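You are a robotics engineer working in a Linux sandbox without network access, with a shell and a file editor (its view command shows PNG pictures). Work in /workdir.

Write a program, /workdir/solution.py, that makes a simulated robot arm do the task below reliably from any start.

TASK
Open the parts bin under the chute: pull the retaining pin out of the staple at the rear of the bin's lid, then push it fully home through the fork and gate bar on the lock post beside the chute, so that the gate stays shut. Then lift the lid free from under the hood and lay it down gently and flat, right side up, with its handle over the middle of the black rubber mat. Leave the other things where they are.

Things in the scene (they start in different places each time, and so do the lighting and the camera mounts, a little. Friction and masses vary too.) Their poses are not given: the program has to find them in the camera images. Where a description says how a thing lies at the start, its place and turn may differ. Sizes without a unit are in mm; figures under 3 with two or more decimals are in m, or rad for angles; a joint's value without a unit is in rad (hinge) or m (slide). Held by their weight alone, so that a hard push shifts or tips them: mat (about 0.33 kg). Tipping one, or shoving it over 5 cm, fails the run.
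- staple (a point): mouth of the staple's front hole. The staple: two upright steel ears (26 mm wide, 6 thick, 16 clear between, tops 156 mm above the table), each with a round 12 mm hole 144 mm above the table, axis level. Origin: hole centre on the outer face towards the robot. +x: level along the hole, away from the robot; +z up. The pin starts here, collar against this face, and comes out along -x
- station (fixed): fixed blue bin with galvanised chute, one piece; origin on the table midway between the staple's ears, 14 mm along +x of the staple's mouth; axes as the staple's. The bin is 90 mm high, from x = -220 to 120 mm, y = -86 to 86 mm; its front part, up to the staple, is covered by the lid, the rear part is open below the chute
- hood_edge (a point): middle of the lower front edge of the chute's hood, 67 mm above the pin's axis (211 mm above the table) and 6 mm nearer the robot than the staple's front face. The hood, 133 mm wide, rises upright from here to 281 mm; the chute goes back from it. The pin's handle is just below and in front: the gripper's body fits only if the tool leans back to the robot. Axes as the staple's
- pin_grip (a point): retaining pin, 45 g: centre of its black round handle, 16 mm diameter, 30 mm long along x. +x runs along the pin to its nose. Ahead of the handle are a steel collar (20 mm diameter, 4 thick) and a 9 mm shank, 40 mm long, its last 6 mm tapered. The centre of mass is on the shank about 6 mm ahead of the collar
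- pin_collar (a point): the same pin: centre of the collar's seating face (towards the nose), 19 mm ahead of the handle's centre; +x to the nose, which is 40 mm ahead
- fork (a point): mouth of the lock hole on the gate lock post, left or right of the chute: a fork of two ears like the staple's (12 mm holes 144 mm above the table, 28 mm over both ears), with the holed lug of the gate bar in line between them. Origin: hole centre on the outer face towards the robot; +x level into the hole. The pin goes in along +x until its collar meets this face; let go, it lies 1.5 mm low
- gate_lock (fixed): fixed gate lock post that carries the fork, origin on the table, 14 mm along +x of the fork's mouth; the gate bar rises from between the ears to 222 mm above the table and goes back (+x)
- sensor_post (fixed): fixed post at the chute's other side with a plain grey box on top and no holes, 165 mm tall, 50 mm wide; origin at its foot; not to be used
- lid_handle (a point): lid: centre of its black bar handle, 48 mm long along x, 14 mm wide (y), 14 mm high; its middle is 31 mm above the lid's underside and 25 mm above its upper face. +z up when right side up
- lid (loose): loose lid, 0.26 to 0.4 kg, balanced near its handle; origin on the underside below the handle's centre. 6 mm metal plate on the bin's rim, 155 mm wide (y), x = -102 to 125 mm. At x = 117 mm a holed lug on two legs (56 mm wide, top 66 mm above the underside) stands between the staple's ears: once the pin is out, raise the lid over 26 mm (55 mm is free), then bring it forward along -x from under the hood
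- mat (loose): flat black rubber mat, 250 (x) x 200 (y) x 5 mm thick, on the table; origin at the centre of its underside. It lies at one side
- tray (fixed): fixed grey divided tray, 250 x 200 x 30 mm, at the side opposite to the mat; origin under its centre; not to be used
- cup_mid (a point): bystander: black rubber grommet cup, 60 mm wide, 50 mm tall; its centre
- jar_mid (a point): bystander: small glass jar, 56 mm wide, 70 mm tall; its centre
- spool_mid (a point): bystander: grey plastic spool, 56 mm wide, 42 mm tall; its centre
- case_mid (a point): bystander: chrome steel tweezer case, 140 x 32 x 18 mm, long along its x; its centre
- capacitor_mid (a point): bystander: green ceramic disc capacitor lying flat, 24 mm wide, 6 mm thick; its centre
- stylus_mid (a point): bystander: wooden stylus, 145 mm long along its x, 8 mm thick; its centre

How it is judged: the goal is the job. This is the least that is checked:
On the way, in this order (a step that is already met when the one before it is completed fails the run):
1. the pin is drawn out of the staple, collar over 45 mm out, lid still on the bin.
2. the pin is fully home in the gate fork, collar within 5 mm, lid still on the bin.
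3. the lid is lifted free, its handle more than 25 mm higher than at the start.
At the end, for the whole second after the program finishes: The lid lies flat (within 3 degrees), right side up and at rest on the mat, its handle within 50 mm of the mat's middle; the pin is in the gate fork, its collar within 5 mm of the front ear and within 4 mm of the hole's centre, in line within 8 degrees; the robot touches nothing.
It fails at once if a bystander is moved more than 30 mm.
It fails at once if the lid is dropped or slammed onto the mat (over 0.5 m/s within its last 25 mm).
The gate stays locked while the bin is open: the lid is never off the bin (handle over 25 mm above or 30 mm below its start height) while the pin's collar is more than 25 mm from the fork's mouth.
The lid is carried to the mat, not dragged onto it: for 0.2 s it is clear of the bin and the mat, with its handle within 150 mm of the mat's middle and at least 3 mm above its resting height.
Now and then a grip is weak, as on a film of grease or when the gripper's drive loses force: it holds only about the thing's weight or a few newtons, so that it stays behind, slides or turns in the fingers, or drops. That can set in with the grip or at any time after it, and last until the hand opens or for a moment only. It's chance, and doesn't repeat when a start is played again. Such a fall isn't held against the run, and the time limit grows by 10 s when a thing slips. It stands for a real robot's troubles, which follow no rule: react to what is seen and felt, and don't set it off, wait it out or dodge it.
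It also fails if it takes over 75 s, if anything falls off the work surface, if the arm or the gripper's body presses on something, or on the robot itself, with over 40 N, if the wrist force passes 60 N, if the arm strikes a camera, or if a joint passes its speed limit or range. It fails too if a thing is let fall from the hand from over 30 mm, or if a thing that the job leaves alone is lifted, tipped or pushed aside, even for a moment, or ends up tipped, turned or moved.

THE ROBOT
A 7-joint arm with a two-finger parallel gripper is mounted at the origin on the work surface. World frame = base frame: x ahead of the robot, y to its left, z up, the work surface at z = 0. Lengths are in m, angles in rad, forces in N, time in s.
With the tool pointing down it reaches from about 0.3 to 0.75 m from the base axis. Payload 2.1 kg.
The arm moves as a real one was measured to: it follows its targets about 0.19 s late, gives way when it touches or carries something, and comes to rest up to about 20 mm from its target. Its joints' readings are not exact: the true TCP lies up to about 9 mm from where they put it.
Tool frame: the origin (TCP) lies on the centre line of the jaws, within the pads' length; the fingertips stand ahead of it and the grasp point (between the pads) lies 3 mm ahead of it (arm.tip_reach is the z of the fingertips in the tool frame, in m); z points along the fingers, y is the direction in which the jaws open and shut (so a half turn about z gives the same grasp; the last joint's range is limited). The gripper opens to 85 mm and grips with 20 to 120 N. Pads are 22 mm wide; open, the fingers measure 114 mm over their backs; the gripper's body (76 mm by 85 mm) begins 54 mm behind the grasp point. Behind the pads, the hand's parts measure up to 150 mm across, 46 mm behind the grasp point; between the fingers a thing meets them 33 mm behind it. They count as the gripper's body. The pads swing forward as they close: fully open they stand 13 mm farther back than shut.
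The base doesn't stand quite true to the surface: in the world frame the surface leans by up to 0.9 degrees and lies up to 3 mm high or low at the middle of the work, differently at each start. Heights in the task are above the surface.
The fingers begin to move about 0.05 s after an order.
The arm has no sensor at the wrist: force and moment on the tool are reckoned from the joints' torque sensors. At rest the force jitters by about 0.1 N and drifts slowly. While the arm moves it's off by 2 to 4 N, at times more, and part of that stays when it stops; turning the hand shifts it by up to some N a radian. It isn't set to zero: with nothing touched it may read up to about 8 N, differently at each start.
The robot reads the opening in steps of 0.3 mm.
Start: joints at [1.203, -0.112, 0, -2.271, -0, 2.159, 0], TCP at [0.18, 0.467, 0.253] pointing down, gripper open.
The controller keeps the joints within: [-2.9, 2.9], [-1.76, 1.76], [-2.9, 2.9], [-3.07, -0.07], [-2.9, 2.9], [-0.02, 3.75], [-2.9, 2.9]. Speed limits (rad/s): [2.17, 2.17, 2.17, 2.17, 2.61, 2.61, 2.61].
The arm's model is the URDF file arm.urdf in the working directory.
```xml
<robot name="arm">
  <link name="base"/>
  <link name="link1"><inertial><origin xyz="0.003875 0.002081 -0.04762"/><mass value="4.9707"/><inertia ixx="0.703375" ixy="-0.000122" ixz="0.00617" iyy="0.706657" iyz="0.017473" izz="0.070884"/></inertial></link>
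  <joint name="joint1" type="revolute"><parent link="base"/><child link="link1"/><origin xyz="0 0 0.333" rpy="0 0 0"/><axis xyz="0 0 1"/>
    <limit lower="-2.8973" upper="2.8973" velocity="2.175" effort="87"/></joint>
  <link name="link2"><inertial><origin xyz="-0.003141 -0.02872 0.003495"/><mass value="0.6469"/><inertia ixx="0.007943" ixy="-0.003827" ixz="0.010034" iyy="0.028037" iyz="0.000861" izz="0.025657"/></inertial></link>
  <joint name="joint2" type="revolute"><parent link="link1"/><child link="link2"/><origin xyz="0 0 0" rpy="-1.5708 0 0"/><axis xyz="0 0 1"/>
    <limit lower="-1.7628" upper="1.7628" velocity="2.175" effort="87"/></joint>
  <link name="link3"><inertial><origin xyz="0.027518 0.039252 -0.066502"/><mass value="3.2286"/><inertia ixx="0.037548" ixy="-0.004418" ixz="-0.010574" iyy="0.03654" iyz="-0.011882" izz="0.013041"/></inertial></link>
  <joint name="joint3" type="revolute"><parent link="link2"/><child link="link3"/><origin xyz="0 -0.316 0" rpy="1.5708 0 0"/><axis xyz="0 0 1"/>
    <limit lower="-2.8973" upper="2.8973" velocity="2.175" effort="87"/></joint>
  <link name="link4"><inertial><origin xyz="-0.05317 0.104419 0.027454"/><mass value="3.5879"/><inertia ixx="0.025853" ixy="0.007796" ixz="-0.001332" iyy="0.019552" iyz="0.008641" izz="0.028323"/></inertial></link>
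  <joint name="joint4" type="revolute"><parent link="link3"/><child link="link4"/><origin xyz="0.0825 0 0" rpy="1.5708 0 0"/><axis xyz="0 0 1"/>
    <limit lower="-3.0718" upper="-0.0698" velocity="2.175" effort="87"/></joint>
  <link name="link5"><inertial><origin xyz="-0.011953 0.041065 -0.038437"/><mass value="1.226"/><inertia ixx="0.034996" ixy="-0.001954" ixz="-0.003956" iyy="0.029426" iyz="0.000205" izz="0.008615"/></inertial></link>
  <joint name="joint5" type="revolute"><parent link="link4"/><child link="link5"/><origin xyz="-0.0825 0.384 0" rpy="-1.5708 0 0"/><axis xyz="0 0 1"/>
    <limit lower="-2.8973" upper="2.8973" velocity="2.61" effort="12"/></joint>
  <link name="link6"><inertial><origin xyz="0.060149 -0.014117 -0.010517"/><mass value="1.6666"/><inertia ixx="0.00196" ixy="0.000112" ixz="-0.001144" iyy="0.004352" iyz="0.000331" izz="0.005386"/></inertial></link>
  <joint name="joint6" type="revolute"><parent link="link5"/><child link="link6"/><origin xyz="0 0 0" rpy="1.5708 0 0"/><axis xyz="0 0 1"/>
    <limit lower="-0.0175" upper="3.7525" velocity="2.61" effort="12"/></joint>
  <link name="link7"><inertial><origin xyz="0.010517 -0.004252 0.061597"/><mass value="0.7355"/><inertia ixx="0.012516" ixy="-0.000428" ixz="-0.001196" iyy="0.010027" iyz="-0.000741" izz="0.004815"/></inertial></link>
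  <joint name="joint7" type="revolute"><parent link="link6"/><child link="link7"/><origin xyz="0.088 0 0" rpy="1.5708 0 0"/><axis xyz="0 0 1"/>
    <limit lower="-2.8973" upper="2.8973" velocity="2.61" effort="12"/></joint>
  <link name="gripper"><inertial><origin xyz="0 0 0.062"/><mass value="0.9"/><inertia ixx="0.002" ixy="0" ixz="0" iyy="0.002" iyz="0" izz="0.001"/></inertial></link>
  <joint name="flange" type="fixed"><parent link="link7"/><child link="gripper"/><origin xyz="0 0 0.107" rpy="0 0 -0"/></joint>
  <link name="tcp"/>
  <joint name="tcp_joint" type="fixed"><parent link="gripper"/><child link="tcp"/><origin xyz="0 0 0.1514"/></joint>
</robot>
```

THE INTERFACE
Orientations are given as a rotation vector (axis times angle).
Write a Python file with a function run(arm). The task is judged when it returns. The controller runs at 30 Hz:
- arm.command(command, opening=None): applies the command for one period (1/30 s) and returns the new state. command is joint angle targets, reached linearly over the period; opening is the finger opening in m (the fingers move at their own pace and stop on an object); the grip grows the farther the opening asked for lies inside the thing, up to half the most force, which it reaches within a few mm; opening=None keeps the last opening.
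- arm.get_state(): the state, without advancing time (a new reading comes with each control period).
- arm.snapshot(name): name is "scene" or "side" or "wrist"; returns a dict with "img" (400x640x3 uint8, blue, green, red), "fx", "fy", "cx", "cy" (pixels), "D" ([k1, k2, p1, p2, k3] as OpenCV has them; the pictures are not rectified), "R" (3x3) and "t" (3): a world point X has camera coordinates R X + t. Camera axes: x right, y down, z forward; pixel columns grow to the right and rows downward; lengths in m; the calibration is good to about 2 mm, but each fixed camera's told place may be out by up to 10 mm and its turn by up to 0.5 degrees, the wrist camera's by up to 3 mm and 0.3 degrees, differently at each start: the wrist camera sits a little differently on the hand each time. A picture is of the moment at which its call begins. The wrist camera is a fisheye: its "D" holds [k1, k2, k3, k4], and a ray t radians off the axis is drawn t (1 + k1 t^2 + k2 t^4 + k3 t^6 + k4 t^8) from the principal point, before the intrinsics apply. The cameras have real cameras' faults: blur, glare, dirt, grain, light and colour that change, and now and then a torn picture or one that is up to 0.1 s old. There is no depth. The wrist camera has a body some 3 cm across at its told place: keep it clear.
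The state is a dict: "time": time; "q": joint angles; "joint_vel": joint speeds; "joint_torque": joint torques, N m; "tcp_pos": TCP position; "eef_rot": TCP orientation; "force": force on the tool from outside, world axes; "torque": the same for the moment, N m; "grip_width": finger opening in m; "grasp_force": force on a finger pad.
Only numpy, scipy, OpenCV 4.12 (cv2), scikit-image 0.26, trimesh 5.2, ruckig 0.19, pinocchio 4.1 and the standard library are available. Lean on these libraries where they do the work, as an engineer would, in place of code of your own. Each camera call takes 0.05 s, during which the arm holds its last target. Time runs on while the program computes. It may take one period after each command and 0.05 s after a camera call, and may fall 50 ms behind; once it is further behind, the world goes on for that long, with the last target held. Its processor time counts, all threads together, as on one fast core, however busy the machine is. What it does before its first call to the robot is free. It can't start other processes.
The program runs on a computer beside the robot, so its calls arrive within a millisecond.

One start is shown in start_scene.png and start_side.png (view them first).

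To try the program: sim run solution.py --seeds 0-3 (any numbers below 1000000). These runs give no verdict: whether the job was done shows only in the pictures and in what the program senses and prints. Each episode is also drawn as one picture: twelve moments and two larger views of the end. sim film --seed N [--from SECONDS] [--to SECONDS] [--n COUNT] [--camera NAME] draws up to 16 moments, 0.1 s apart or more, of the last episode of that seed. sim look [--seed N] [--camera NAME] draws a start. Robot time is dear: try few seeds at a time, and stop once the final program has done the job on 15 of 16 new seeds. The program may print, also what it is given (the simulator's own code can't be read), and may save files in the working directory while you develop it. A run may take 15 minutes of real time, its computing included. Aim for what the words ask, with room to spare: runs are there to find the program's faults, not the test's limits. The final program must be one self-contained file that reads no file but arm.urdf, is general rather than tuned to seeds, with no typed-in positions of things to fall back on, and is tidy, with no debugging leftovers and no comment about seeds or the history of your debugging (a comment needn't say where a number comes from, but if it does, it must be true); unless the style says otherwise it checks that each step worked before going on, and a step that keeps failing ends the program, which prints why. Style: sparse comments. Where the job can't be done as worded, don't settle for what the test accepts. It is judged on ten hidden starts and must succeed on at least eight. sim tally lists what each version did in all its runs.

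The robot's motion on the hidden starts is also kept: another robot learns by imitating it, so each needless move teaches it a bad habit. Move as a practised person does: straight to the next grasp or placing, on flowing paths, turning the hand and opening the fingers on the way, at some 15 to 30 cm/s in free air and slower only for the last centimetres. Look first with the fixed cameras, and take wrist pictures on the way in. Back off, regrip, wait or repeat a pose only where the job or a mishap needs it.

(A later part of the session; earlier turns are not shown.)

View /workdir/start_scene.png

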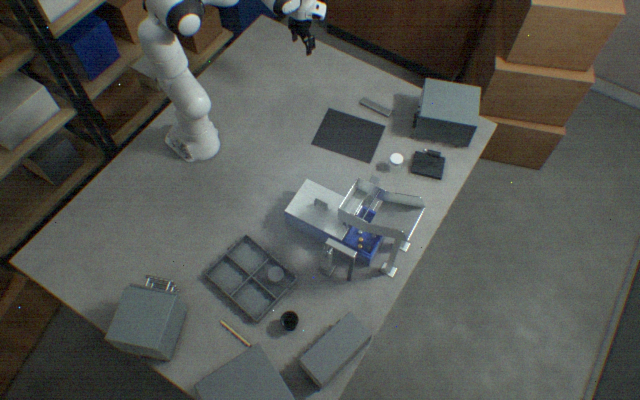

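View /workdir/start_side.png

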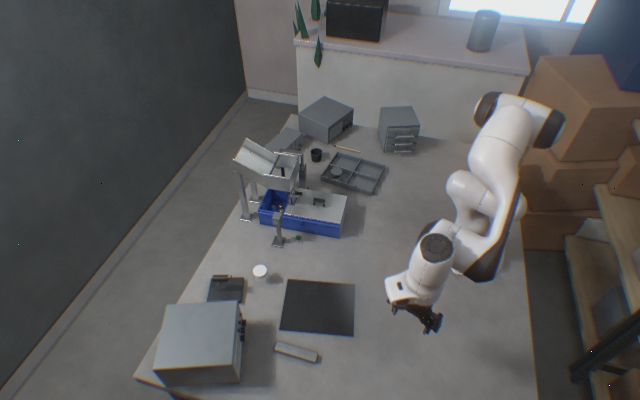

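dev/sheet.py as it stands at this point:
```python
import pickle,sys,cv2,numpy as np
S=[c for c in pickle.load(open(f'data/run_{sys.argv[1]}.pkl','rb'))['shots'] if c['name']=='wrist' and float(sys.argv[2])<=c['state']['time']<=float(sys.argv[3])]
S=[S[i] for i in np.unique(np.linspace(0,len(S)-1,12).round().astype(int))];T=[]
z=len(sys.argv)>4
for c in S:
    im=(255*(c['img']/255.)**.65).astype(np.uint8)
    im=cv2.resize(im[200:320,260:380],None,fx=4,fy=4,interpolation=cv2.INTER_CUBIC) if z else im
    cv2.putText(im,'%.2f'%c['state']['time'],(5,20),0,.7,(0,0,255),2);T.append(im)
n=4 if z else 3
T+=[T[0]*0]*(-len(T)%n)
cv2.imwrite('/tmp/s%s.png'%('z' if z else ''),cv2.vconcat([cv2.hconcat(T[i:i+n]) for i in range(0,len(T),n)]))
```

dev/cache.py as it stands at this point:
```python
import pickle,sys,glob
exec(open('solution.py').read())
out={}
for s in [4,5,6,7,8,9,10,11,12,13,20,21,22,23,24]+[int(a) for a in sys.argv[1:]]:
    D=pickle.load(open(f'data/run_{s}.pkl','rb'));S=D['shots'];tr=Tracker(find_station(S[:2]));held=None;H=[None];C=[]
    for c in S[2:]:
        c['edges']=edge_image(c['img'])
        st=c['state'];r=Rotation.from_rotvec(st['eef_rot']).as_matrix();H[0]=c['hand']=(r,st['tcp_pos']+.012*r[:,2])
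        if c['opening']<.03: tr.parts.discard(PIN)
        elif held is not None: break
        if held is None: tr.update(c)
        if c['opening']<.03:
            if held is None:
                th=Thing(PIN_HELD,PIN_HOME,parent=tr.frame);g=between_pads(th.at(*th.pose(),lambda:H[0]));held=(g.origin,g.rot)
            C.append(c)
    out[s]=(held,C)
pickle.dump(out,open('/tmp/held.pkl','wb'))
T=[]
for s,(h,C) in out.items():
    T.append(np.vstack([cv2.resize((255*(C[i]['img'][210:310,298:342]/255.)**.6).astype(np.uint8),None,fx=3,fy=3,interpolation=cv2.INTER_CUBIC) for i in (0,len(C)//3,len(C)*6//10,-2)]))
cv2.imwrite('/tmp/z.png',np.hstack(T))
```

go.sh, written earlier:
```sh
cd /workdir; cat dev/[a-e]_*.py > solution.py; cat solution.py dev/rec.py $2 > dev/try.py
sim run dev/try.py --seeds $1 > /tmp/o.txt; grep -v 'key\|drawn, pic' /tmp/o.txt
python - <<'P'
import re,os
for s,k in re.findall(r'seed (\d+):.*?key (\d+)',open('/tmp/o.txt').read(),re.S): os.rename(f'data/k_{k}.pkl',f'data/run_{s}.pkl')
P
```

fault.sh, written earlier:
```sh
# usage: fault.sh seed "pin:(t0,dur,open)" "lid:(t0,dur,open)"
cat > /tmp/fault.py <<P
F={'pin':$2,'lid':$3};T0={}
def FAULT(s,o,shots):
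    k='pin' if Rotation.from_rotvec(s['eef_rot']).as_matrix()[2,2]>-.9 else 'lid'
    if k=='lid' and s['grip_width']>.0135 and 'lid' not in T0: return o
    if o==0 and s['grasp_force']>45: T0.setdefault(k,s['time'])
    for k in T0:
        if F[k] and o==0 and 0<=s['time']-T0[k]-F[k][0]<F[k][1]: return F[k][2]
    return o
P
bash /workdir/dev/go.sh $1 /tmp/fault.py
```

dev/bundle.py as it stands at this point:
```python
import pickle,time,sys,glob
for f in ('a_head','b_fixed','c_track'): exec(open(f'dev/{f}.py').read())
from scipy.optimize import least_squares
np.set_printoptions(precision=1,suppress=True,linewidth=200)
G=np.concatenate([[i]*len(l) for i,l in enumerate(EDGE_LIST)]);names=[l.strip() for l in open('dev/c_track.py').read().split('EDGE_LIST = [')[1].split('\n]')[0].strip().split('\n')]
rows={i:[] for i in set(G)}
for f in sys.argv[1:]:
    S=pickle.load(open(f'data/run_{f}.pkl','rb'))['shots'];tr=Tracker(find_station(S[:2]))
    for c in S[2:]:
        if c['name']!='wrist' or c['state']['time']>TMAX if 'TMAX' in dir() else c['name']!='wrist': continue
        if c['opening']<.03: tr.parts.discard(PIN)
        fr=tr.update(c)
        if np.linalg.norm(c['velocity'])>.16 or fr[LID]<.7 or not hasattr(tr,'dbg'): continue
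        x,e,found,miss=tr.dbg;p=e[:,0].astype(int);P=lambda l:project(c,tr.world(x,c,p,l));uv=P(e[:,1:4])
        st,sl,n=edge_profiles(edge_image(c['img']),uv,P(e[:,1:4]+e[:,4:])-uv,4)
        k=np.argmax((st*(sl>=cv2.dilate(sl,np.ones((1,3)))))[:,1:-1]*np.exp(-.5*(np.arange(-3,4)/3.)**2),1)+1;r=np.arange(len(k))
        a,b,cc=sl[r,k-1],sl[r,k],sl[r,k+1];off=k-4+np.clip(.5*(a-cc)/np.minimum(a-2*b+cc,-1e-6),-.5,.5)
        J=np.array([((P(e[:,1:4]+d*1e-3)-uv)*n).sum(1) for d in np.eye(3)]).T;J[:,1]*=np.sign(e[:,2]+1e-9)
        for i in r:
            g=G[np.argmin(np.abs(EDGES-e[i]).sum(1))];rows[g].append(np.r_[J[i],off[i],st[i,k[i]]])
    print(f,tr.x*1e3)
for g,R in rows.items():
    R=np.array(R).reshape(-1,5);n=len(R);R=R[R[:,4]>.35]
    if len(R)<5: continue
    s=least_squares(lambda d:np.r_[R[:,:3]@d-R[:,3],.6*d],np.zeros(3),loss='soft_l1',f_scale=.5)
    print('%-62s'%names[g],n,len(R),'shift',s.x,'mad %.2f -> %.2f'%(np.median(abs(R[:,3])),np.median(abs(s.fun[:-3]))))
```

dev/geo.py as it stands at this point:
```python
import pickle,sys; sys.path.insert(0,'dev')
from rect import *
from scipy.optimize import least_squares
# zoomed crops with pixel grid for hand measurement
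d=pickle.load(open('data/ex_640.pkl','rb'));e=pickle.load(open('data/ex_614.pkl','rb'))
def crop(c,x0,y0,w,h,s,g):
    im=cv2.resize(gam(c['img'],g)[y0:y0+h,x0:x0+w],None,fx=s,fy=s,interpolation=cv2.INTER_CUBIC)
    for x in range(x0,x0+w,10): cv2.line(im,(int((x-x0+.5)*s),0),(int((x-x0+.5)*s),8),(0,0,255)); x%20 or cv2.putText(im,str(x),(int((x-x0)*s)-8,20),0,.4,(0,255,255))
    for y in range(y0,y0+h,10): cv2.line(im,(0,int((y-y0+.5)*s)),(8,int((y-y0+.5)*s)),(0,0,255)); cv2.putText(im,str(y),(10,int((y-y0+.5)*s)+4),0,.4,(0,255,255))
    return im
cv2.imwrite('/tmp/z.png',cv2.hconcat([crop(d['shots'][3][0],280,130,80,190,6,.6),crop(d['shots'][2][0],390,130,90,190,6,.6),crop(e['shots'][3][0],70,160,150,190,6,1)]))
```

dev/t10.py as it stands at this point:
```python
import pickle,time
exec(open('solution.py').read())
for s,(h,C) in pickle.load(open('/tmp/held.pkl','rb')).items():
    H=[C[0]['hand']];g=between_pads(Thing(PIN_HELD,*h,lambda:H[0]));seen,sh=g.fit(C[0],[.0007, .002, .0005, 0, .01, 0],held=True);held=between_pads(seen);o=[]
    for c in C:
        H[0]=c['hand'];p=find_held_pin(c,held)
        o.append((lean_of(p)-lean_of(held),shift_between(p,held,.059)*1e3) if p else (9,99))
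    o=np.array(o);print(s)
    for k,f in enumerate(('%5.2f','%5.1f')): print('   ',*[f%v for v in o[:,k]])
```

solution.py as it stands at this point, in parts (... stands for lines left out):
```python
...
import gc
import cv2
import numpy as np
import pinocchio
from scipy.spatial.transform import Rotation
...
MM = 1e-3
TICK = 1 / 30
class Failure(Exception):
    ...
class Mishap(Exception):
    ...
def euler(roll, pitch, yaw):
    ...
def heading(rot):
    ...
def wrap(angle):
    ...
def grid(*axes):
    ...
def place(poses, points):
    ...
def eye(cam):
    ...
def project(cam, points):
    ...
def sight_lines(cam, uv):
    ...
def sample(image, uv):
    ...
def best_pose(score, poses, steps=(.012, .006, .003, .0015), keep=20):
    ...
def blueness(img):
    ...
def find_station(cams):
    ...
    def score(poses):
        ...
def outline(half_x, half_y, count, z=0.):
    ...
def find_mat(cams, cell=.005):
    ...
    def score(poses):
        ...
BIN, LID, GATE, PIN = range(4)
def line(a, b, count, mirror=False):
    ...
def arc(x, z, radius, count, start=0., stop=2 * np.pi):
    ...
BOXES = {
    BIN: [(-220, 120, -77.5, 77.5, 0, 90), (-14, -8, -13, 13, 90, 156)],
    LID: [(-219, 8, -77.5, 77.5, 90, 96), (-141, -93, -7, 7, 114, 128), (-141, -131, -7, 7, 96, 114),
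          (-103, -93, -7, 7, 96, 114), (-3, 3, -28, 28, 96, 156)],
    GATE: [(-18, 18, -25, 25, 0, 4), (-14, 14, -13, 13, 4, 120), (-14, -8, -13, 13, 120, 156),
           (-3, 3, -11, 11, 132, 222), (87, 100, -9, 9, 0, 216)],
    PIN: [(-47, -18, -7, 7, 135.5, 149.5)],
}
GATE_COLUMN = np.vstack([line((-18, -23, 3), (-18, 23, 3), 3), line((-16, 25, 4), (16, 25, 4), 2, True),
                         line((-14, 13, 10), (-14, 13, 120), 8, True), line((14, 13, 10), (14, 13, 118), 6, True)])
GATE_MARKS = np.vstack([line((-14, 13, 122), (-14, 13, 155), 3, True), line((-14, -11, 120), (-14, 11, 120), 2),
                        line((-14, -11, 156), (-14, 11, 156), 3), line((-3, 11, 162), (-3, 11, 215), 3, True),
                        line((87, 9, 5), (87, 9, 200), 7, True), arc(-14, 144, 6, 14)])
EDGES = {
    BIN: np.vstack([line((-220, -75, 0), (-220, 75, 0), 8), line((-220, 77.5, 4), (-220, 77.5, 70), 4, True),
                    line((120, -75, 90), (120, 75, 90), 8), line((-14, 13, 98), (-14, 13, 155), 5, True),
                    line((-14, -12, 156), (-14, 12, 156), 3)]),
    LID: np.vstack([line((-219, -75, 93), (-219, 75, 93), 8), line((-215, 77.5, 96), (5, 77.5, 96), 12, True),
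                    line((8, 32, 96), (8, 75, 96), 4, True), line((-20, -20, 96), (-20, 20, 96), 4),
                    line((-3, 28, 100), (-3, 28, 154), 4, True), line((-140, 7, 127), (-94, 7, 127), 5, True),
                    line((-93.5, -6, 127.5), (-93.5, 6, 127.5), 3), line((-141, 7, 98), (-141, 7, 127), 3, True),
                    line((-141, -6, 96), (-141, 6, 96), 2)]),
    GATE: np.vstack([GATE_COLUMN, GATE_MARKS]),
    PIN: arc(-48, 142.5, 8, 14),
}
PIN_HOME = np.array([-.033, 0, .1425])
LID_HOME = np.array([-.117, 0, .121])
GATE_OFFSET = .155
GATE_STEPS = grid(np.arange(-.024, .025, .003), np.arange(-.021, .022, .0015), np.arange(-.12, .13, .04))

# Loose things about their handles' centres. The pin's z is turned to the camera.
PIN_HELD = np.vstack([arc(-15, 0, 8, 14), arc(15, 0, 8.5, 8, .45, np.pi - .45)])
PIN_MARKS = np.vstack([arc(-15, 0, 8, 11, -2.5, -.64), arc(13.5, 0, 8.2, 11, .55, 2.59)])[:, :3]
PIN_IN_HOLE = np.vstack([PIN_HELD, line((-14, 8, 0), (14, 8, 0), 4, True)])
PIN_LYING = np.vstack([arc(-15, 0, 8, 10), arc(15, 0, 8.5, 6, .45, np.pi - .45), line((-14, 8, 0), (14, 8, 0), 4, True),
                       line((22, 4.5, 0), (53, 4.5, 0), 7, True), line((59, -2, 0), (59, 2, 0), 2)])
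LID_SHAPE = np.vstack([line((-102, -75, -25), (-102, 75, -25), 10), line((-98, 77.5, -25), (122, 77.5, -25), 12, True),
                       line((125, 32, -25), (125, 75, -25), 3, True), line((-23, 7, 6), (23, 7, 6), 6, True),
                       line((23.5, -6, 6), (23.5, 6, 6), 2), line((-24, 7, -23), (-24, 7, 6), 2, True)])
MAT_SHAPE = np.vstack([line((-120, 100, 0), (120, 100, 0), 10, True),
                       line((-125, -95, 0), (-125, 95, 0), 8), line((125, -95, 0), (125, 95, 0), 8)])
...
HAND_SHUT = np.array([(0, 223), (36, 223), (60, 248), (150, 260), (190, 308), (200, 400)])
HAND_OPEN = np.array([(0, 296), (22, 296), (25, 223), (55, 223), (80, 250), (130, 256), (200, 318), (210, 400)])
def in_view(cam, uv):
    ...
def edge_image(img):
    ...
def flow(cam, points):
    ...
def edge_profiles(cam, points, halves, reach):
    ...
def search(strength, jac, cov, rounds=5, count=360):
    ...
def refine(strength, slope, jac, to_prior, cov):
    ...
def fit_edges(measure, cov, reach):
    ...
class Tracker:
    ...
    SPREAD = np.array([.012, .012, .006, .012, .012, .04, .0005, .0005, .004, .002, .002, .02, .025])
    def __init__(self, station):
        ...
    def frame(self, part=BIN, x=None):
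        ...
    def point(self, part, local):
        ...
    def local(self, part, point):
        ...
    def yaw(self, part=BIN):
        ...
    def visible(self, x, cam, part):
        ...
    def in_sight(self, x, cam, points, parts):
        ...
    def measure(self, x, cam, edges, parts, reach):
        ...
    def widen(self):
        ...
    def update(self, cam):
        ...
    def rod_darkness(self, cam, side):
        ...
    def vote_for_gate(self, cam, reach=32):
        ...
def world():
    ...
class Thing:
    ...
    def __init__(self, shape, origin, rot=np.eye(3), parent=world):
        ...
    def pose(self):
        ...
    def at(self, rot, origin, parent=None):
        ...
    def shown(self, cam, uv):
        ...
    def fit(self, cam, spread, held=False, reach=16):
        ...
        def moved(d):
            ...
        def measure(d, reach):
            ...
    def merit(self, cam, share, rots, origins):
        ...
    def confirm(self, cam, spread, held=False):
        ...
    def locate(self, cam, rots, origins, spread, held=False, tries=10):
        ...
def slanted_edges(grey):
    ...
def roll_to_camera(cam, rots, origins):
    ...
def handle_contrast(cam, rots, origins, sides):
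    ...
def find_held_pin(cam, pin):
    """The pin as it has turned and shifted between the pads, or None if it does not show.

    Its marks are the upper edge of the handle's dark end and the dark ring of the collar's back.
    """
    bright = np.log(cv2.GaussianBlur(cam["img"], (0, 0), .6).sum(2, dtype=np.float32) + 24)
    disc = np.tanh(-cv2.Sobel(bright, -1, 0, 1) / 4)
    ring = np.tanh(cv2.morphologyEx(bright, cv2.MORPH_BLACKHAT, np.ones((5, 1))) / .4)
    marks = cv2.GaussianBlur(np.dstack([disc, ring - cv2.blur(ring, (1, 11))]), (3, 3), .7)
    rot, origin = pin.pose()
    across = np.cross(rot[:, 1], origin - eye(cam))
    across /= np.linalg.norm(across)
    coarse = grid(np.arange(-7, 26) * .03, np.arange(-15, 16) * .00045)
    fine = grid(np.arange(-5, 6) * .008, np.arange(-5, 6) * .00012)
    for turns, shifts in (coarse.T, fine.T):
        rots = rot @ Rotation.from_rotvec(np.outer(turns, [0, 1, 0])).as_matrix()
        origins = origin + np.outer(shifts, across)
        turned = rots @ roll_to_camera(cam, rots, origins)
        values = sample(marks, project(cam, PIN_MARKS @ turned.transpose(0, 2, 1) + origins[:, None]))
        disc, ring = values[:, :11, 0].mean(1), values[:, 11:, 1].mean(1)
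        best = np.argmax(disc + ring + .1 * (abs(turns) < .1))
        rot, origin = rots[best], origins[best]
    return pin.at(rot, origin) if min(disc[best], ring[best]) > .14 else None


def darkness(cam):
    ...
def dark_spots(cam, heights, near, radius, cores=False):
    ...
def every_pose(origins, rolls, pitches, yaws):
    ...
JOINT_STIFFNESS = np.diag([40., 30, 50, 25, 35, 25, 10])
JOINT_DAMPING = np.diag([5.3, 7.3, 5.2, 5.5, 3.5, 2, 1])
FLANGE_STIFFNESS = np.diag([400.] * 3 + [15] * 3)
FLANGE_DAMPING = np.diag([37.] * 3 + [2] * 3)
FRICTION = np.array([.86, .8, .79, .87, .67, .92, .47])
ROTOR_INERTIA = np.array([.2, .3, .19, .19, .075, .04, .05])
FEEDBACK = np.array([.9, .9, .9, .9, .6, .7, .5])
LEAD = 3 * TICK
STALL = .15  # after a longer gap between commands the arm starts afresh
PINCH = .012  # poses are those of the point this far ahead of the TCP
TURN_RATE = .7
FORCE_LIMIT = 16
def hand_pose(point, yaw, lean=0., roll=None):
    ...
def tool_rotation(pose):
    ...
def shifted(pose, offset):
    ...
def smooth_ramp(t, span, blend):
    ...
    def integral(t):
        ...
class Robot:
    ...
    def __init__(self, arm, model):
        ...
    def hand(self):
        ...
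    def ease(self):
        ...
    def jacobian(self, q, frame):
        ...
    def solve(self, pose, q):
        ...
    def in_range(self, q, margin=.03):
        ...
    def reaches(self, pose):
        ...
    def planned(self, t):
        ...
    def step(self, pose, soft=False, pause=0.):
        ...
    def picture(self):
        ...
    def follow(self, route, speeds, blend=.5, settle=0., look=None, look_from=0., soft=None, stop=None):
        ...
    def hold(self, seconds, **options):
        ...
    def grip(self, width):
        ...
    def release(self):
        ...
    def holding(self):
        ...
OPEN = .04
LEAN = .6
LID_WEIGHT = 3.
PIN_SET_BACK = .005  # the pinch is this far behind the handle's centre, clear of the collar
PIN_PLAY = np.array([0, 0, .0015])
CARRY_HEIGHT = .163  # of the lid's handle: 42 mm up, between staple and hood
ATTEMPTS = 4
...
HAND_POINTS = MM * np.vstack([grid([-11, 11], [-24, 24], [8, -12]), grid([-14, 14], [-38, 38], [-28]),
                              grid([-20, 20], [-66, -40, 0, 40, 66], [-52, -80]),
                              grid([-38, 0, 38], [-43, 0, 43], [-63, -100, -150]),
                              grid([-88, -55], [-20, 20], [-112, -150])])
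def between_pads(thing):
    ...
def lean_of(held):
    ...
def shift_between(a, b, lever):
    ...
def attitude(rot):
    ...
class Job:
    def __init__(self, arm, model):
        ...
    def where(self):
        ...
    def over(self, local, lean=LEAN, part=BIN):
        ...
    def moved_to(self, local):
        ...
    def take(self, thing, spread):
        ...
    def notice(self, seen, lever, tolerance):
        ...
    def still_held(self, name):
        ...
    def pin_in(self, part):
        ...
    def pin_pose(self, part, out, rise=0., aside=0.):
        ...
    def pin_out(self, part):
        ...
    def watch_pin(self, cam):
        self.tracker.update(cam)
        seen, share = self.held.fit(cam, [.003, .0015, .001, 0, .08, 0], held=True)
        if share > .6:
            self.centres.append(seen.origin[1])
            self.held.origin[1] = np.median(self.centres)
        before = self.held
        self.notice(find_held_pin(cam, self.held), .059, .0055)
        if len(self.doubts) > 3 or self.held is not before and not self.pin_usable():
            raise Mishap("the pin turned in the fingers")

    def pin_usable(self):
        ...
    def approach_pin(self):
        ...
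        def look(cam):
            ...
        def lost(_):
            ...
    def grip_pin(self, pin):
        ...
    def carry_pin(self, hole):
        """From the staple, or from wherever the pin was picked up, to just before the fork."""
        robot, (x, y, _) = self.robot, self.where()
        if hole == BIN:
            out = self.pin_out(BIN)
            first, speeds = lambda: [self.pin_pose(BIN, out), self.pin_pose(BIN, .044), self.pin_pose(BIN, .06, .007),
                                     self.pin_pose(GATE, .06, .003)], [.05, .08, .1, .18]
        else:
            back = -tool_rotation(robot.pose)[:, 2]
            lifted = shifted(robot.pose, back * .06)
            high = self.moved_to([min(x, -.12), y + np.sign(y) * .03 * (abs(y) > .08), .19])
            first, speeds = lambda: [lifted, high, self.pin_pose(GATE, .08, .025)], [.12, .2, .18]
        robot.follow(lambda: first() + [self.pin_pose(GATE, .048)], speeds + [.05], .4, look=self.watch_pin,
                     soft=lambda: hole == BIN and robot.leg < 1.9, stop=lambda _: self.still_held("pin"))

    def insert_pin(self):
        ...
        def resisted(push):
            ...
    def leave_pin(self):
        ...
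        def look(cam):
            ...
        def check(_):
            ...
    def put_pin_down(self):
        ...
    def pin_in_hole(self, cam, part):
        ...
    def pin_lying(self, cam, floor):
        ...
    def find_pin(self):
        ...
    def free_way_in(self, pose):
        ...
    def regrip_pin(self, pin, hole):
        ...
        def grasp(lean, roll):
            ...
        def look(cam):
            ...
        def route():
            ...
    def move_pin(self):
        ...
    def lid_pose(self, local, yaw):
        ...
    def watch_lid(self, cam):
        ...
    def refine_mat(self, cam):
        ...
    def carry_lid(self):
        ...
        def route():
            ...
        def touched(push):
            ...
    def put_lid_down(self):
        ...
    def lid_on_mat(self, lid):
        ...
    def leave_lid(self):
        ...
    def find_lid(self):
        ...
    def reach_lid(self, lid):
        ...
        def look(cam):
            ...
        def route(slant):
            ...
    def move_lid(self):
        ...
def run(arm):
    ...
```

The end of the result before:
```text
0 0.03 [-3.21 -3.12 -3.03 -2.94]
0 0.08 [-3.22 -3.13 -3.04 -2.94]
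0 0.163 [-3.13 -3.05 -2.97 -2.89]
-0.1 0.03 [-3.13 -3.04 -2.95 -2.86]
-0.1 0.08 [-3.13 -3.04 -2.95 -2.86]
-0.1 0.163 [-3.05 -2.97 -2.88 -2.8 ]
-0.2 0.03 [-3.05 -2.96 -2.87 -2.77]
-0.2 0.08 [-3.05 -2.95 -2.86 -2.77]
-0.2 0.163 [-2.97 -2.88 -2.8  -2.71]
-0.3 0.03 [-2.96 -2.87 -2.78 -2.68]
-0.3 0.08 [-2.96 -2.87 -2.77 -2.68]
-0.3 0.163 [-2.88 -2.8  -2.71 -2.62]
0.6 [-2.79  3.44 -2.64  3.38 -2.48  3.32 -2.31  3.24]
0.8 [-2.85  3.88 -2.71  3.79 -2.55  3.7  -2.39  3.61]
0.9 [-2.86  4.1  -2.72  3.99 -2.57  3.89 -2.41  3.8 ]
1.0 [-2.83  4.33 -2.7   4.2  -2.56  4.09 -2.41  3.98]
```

```bash
cd /workdir && bash dev/fault.sh 24 "(1.1,.5,.0159)" None; bash dev/fault.sh 25 None "(1.6,.6,.01405)"
```

```text
seed 24: ran (27.24 s, 0.99 s of it while the program computed)
  peaks (forces smoothed over 0.04 s; joint_speed as a share of its limit): {'wrist_N': 8.29, 'joint_speed': 0.47}
  printed:
      6.0 notice (1, array([4.3, 2.5, 2.9]), np.float64(0.57))
      6.2 notice (2, array([4.3, 2.5, 2.9]), np.float64(0.57))
      6.5 notice (3, array([4.3, 2.5, 2.9]), np.float64(0.57))
      6.8 notice (4, array([4.3, 2.5, 2.9]), np.float64(0.57))
    Mishap: the pin turned in the fingers.
      9.2 put_pin_down 
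      11.6 find_pin (array([-191.7,  -35.4,  111.3]), array([ 0.1,  9.1, -3.9]), None)
      13.9 regrip_pin 
      14.0 notice (1, array([4.3, 2. , 1.7]), np.float64(0.35))
      14.2 notice (2, array([4.3, 2.1, 1.7]), np.float64(0.35))
      18.1 insert_pin ('out 0.9', array([2. , 2.2, 1.9, 1.9, 2. , 2.1, 2. , 2. , 2. ]))
      25.9 lid_on_mat (array([-0.5,  0.3, 35.1]), np.True_)
    Done: the pin is in the fork and the lid is on the mat.
1 run
seed 25: ran (26.44 s, 2.29 s of it while the program computed)
  peaks (forces smoothed over 0.04 s; joint_speed as a share of its limit): {'wrist_N': 7.03, 'joint_speed': 0.51}
  printed:
      8.3 insert_pin ('out -0.2', array([1.5, 1.5, 1.5, 1.6, 1.6, 1.7, 1.7, 2.2, 1.8]))
      13.1 notice (1, array([-0. ,  2.8, -2.8]), np.float64(-0.0))
      13.4 notice (2, array([-0. ,  2.8, -2.8]), np.float64(-0.0))
    Mishap: the lid slipped out of the fingers.
      17.5 find_lid (array([-304. , -208.1,   30. ]), array([-1.4,  0.1,  1.5]))
      24.9 lid_on_mat (array([ 0.7,  1.2, 29.1]), np.True_)
    Done: the pin is in the fork and the lid is on the mat.
1 run
```

```bash
cd /workdir && python - <<'P'
def sub(f,a,b):
    s=open(f).read(); assert s.count(a)==1,(f,a); open(f,'w').write(s.replace(a,b))
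f='dev/c_track.py'
sub(f,"    return pin.at(rot, origin) if min(disc[best], ring[best]) > .14 else None\n","    return pin.at(rot, origin), disc[best] > .14, ring[best] > .14\n")
sub(f,"between the pads, or None if it does not show.\n\n    Its marks are","between the pads, and whether each of its marks shows.\n\n    The marks are")
f='dev/e_job.py'
sub(f,'''        before = self.held
        self.notice(find_held_pin(cam, self.held), .059, .0055)
''','''        before = self.held
        seen, disc, ring = find_held_pin(cam, self.held)
        if disc:
            self.notice(seen if ring else None, .059, .0055)
''')
P
cat dev/[a-e]_*.py > solution.py; python dev/sheet.py 24 5 7.2 z; cp /tmp/sz.png /tmp/a.png; python dev/sheet.py 24 13.8 15.5 z; python -c "
import cv2;cv2.imwrite('/tmp/z.png',cv2.resize(cv2.vconcat([cv2.imread('/tmp/a.png'),cv2.imread('/tmp/sz.png')]),None,fx=.6,fy=.6))"
```

View /tmp/z.png

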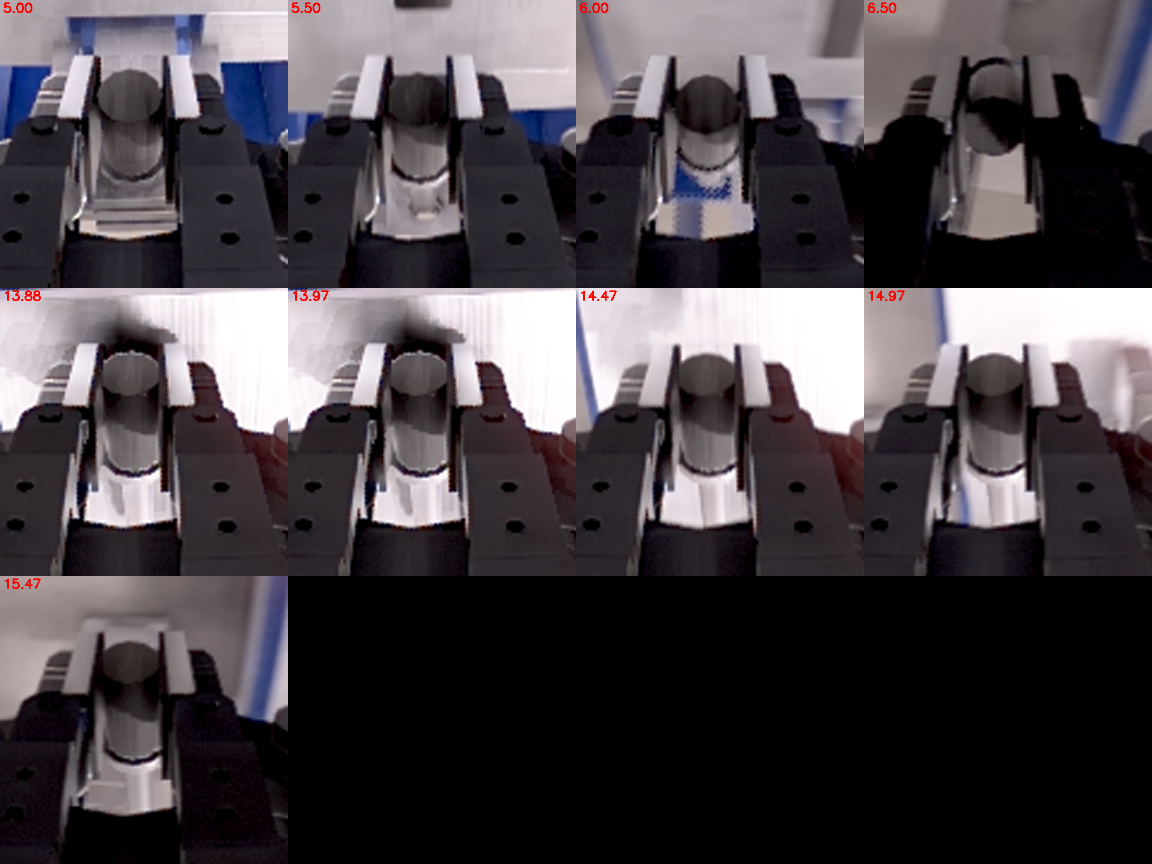

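```bash
cd /workdir && python dev/cache.py 25 && cat > dev/t10.py <<'P'
import pickle,time
exec(open('solution.py').read())
for s,(h,C) in pickle.load(open('/tmp/held.pkl','rb')).items():
    H=[C[0]['hand']];g=between_pads(Thing(PIN_HELD,*h,lambda:H[0]));seen,sh=g.fit(C[0],[.0007, .002, .0005, 0, .01, 0],held=True);held=between_pads(seen);o=[]
    for c in C:
        H[0]=c['hand'];p,d,r=find_held_pin(c,held)
        o.append('skip' if not d else 'none' if not r else '%.1f'%(shift_between(p,held,.059)*1e3))
    print(s,*o)
P
python dev/t10.py; awk 'length>120{print FILENAME":"FNR": "$0}' dev/[a-e]_*.py; python - <<'P'
import ast,re
s=open('/workdir/solution.py').read();t=ast.parse(s)
names={n.name for n in ast.walk(t) if isinstance(n,(ast.FunctionDef,ast.ClassDef))}|{n.id for n in ast.walk(t) if isinstance(n,ast.Name) and isinstance(n.ctx,ast.Store)}
print([n for n in names if len(re.findall(r'\b%s\b'%n,s))<2])
for f in ast.walk(t):
    if isinstance(f,ast.FunctionDef):
        st={n.id for n in ast.walk(f) if isinstance(n,ast.Name) and isinstance(n.ctx,ast.Store)}|{a.arg for a in f.args.args};ld={n.id for n in ast.walk(f) if isinstance(n,ast.Name) and isinstance(n.ctx,ast.Load)}
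        if st-ld-{'_','self'}: print(f.name,st-ld)
P
```

```text
4 1.4 0.9 0.7 1.1 1.5 1.4 1.9 1.5 1.5 1.9 1.5 1.5 1.5 1.9 1.5 1.4
5 0.8 0.8 0.8 0.8 1.2 1.2 1.6 1.2 0.8 0.8 1.2 0.8 0.8 0.8 1.1 1.1 0.7 1.1
6 0.9 0.6 0.1 0.3 0.1 0.6 0.8 0.1 0.1 0.1 0.1 0.1 0.6 0.1 0.5 0.1
7 4.2 2.7 skip 1.9 3.2 2.5 2.8 2.7 2.0 2.5 2.5 2.5 2.5 2.5 3.1 1.9
8 0.7 1.2 1.6 1.6 0.7 0.7 0.7 0.3 0.7 0.4 0.1 0.3 0.3 0.1 0.1 0.1
9 0.2 0.4 0.6 0.6 0.1 0.4 0.1 0.1 0.7 0.4 0.4 0.3 0.3 0.4 0.4 0.9
10 0.3 0.3 0.2 0.2 0.4 0.2 0.2 0.3 0.2 1.0 0.4 0.2 0.2 0.2 0.2 0.7
11 1.0 0.7 0.2 0.7 2.1 2.1 1.6 1.6 1.7 2.1 2.1 1.7 1.7 1.7 1.7 1.6
12 0.3 0.3 0.3 0.9 0.2 0.6 0.3 0.3 0.1 0.2 0.1 0.3 0.3 0.2 0.2 0.2 0.2
13 0.3 0.2 0.6 1.0 0.6 0.6 0.2 0.6 0.6 0.6 0.6 0.6 1.0 0.6 0.6 1.0 0.6 0.7
20 0.4 0.4 0.8 1.7 1.6 1.2 0.8 0.4 0.4 0.7 0.4 0.8 0.7 0.8 1.3 0.4 0.5 0.1
21 0.6 0.6 0.6 0.8 1.6 0.6 0.3 0.3 0.3 0.6 0.3 0.6 0.6 0.6 0.6 0.6 0.3 0.6
22 0.8 0.8 0.8 0.2 0.3 0.5 0.4 0.5 1.2 0.9 0.8 0.9 0.9 1.2 0.8 0.8 1.2
23 0.5 0.4 0.2 1.0 1.0 0.4 0.2 0.8 0.8 0.2 0.5 0.2 0.2 0.4 0.4 0.3 0.3 0.5
24 0.2 0.2 0.4 0.9 12.7 none
25 0.4 0.4 0.2 0.6 0.5 0.5 0.2 0.2 0.3 0.8
dev/e_job.py:348:             rots, offsets = every_pose(grid([0], [0], np.arange(-.016, .003, .002)), [0], np.arange(-.5, .51, .025), [0])
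['run']
```

```bash
cd /workdir && python - <<'P'
def sub(f,a,b):
    s=open(f).read(); assert s.count(a)==1,(f,a); open(f,'w').write(s.replace(a,b))
f='dev/e_job.py'
sub(f,"            rots, offsets = every_pose(grid([0], [0], np.arange(-.016, .003, .002)), [0], np.arange(-.5, .51, .025), [0])\n",
"            sinks, pitches = np.arange(-.016, .003, .002), np.arange(-.5, .51, .025)\n            rots, offsets = every_pose(grid([0], [0], sinks), [0], pitches, [0])\n")
sub(f,'''            out = self.pin_out(BIN)
            first, speeds = lambda: [self.pin_pose(BIN, out), self.pin_pose(BIN, .044), self.pin_pose(BIN, .06, .007),
                                     self.pin_pose(GATE, .06, .003)], [.05, .08, .1, .18]
        else:
            back = -tool_rotation(robot.pose)[:, 2]
            lifted = shifted(robot.pose, back * .06)
            high = self.moved_to([min(x, -.12), y + np.sign(y) * .03 * (abs(y) > .08), .19])
            first, speeds = lambda: [lifted, high, self.pin_pose(GATE, .08, .025)], [.12, .2, .18]
        robot.follow(lambda: first() + [self.pin_pose(GATE, .048)], speeds + [.05], .4, look=self.watch_pin,
''','''            lift, speeds = [], [.05, .08, .1, .18, .05]
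            stations = [(BIN, self.pin_out(BIN)), (BIN, .044), (BIN, .06, .007), (GATE, .06, .003), (GATE, .048)]
        else:
            lift = [shifted(robot.pose, -.06 * tool_rotation(robot.pose)[:, 2]),
                    self.moved_to([min(x, -.12), y + np.sign(y) * .03 * (abs(y) > .08), .19])]
            stations, speeds = [(GATE, .08, .025), (GATE, .048)], [.12, .2, .18, .05]
        robot.follow(lambda: lift + [self.pin_pose(*s) for s in stations], speeds, .4, look=self.watch_pin,
''')
sub('dev/c_track.py',"GATE_OFFSET = .155\n","GATE_OFFSET = .155  # middle of the search for the gate, on either side of the station\n")
P
cat dev/[a-e]_*.py > solution.py; sim run solution.py --seeds 100-103
```

```text
seed 100: ran (26.0 s, 2.82 s of it while the program computed)
  peaks (forces smoothed over 0.04 s; joint_speed as a share of its limit): {'wrist_N': 10.88, 'joint_speed': 0.52}
  printed:
    Mishap: the lid slides in the fingers.
    Done: the pin is in the fork and the lid is on the mat.
seed 101: ran (29.29 s, 1.23 s of it while the program computed)
  peaks (forces smoothed over 0.04 s; joint_speed as a share of its limit): {'wrist_N': 10.05, 'joint_speed': 0.48}
  printed:
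    Mishap: the pin turned in the fingers.
    Done: the pin is in the fork and the lid is on the mat.
seed 102: ran (22.17 s, 2.45 s of it while the program computed)
  peaks (forces smoothed over 0.04 s; joint_speed as a share of its limit): {'wrist_N': 12.52, 'joint_speed': 0.35}
  printed:
    The pin missed the hole.
    Mishap: the pin turned in the fingers.
    Stopped: the pin is not to be seen.
seed 103: ran (18.08 s, 0.27 s of it while the program computed)
  peaks (forces smoothed over 0.04 s; joint_speed as a share of its limit): {'wrist_N': 13.84, 'joint_speed': 0.52}
  printed:
    Done: the pin is in the fork and the lid is on the mat.
seed 100 drawn, picture: /workdir/pics/film_62_100.png
seed 101 drawn, picture: /workdir/pics/film_62_101.png
seed 102 drawn, picture: /workdir/pics/film_62_102.png
seed 103 drawn, picture: /workdir/pics/film_62_103.png
4 run
```

```bash
cd /workdir && sim tally | tail -2; sim film --seed 102 --from 4.5 --to 12.5 --n 16 --camera wrist; sim film --seed 102 --from 10 --to 22 --n 16 --camera wrist
```

View /workdir/pics/film_62_102.png

```text
version 21, dev/try.py: 1 runs, on seeds 25; peak wrist force 7 N, highest fall 25 mm, largest shift of a thing to be left alone 0 mm
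version 22, solution.py as it stands: 4 runs, on seeds 100-103; peak wrist force 14 N, highest fall 1 mm, largest shift of a thing to be left alone 0 mm
picture: /workdir/pics/part_4_102.png
picture: /workdir/pics/part_5_102.png
```

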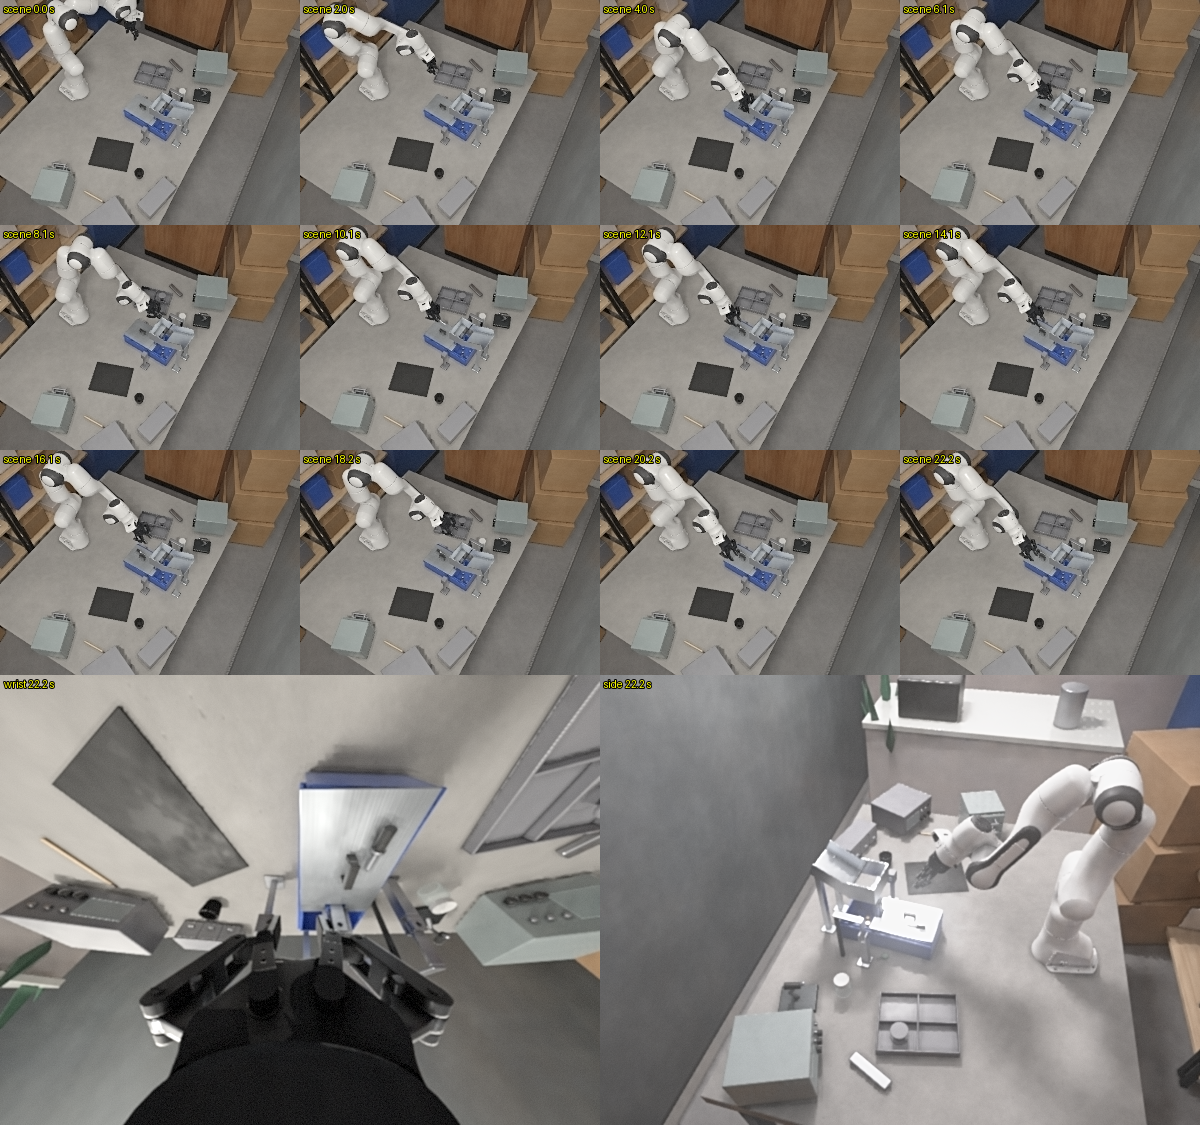

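View /workdir/pics/part_4_102.png

View /workdir/pics/part_5_102.png

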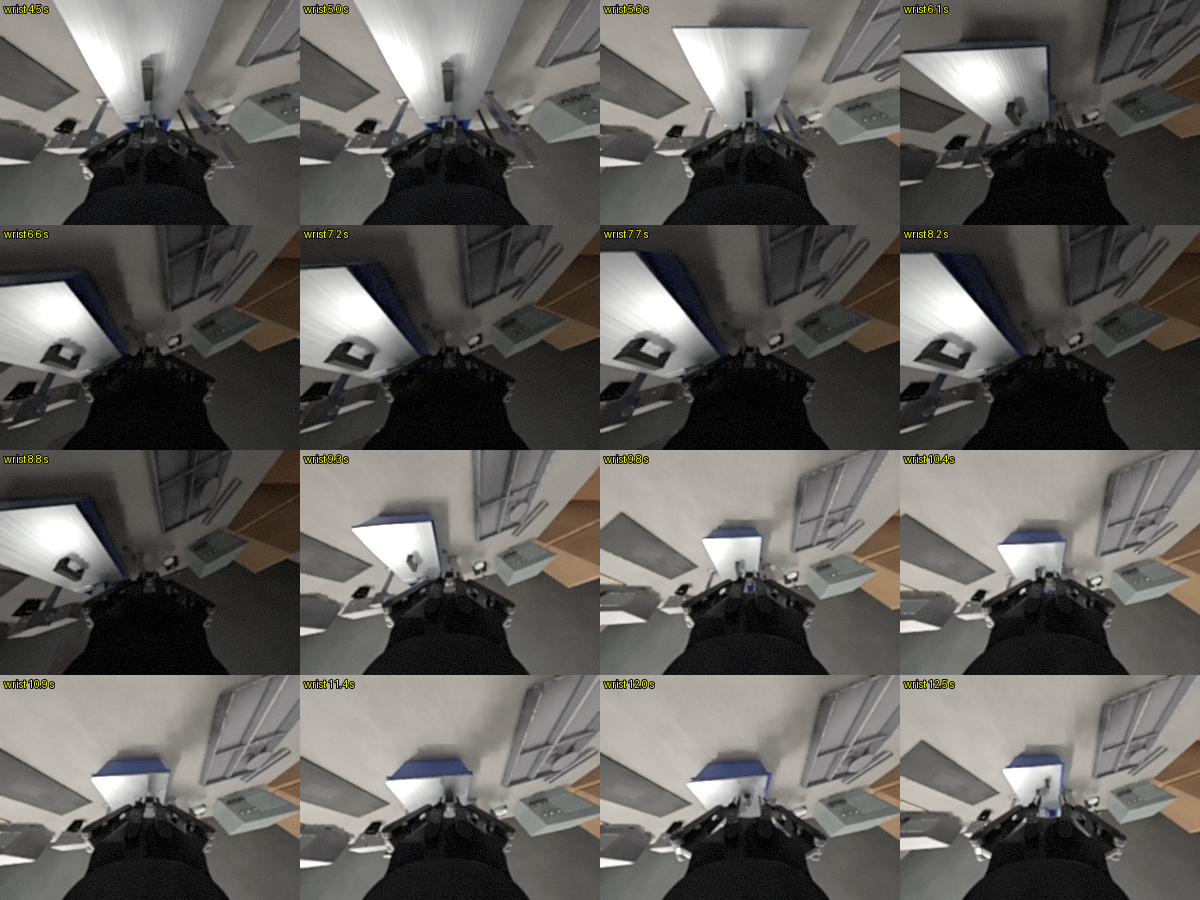

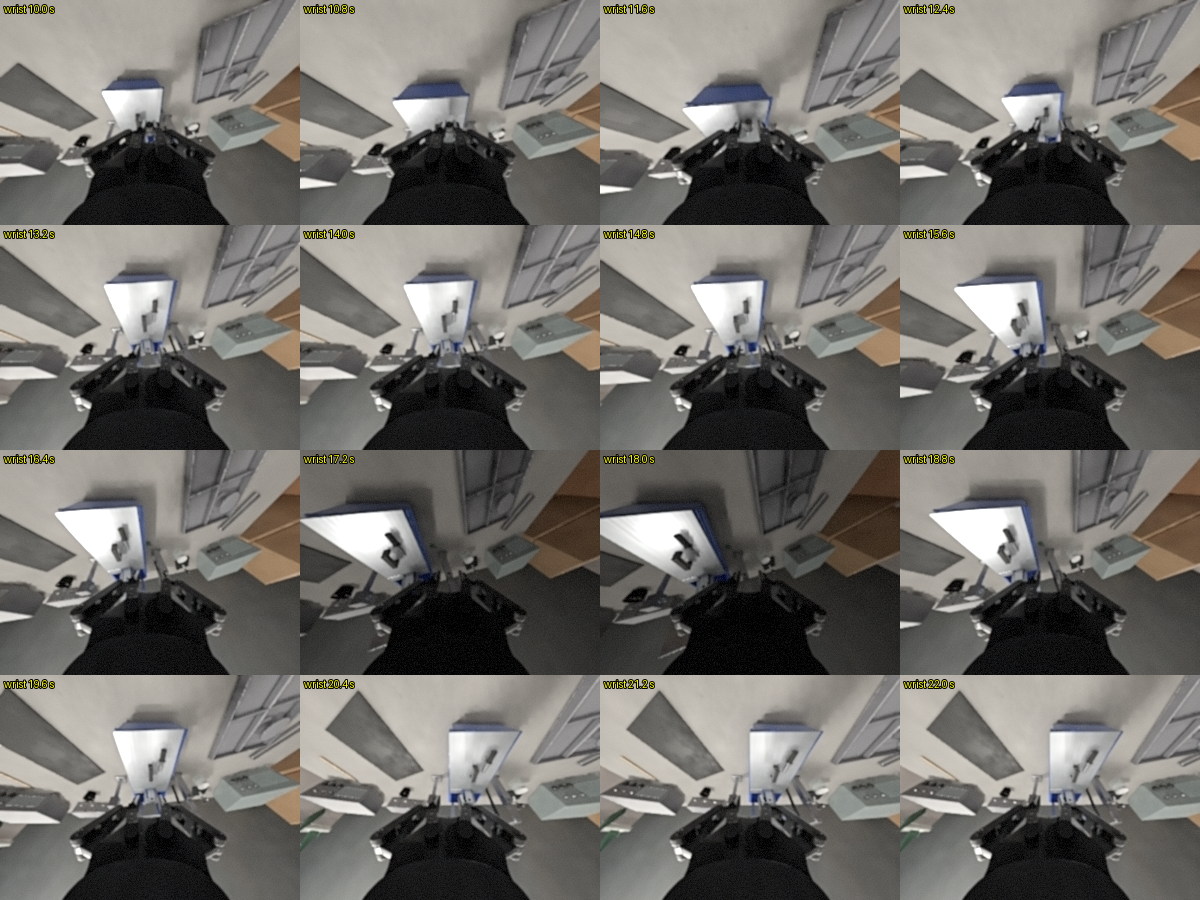

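```bash
cd /workdir && sed -i 's/if len(shots)>75: .*/if len(shots)>78: shots[:]=[c for i,c in enumerate(shots) if i<36 or i%(len(shots)\/\/25+1)==0 or np.linalg.norm(c["velocity"])<.004][:78]/' dev/rec.py && bash dev/go.sh 100-102
```

```text
seed 100: ran (19.02 s, 0.82 s of it while the program computed)
  peaks (forces smoothed over 0.04 s; joint_speed as a share of its limit): {'wrist_N': 10.25, 'joint_speed': 0.51}
  printed:
      9.2 insert_pin ('out 0.2', array([1.3, 1.3, 1.3, 1.3, 1.3, 1.2, 1.2, 1.2, 1.3]))
      17.7 lid_on_mat (array([ 0.6, -0.1, 31.2]), np.True_)
    Done: the pin is in the fork and the lid is on the mat.
seed 101: ran (18.74 s, 0.39 s of it while the program computed)
  peaks (forces smoothed over 0.04 s; joint_speed as a share of its limit): {'wrist_N': 10.64, 'joint_speed': 0.53}
  printed:
      9.0 insert_pin ('out -1.7', array([ 0.9,  0.8,  0.8,  0.8,  0.4, -0.1,  0.8, -0.4,  0.8]))
      17.4 lid_on_mat (array([-0.3,  2. , 35.4]), np.True_)
    Done: the pin is in the fork and the lid is on the mat.
seed 102: ran (18.6 s, 0.38 s of it while the program computed)
  peaks (forces smoothed over 0.04 s; joint_speed as a share of its limit): {'wrist_N': 10.71, 'joint_speed': 0.53}
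  printed:
      8.8 insert_pin ('out -0.9', array([ 0.2,  0.1, -0.1,  0.4,  0.6,  0.7,  0.7,  0.8,  0.9]))
      17.3 lid_on_mat (array([ 0.3, -1.2, 30.5]), np.True_)
    Done: the pin is in the fork and the lid is on the mat.
3 run
```

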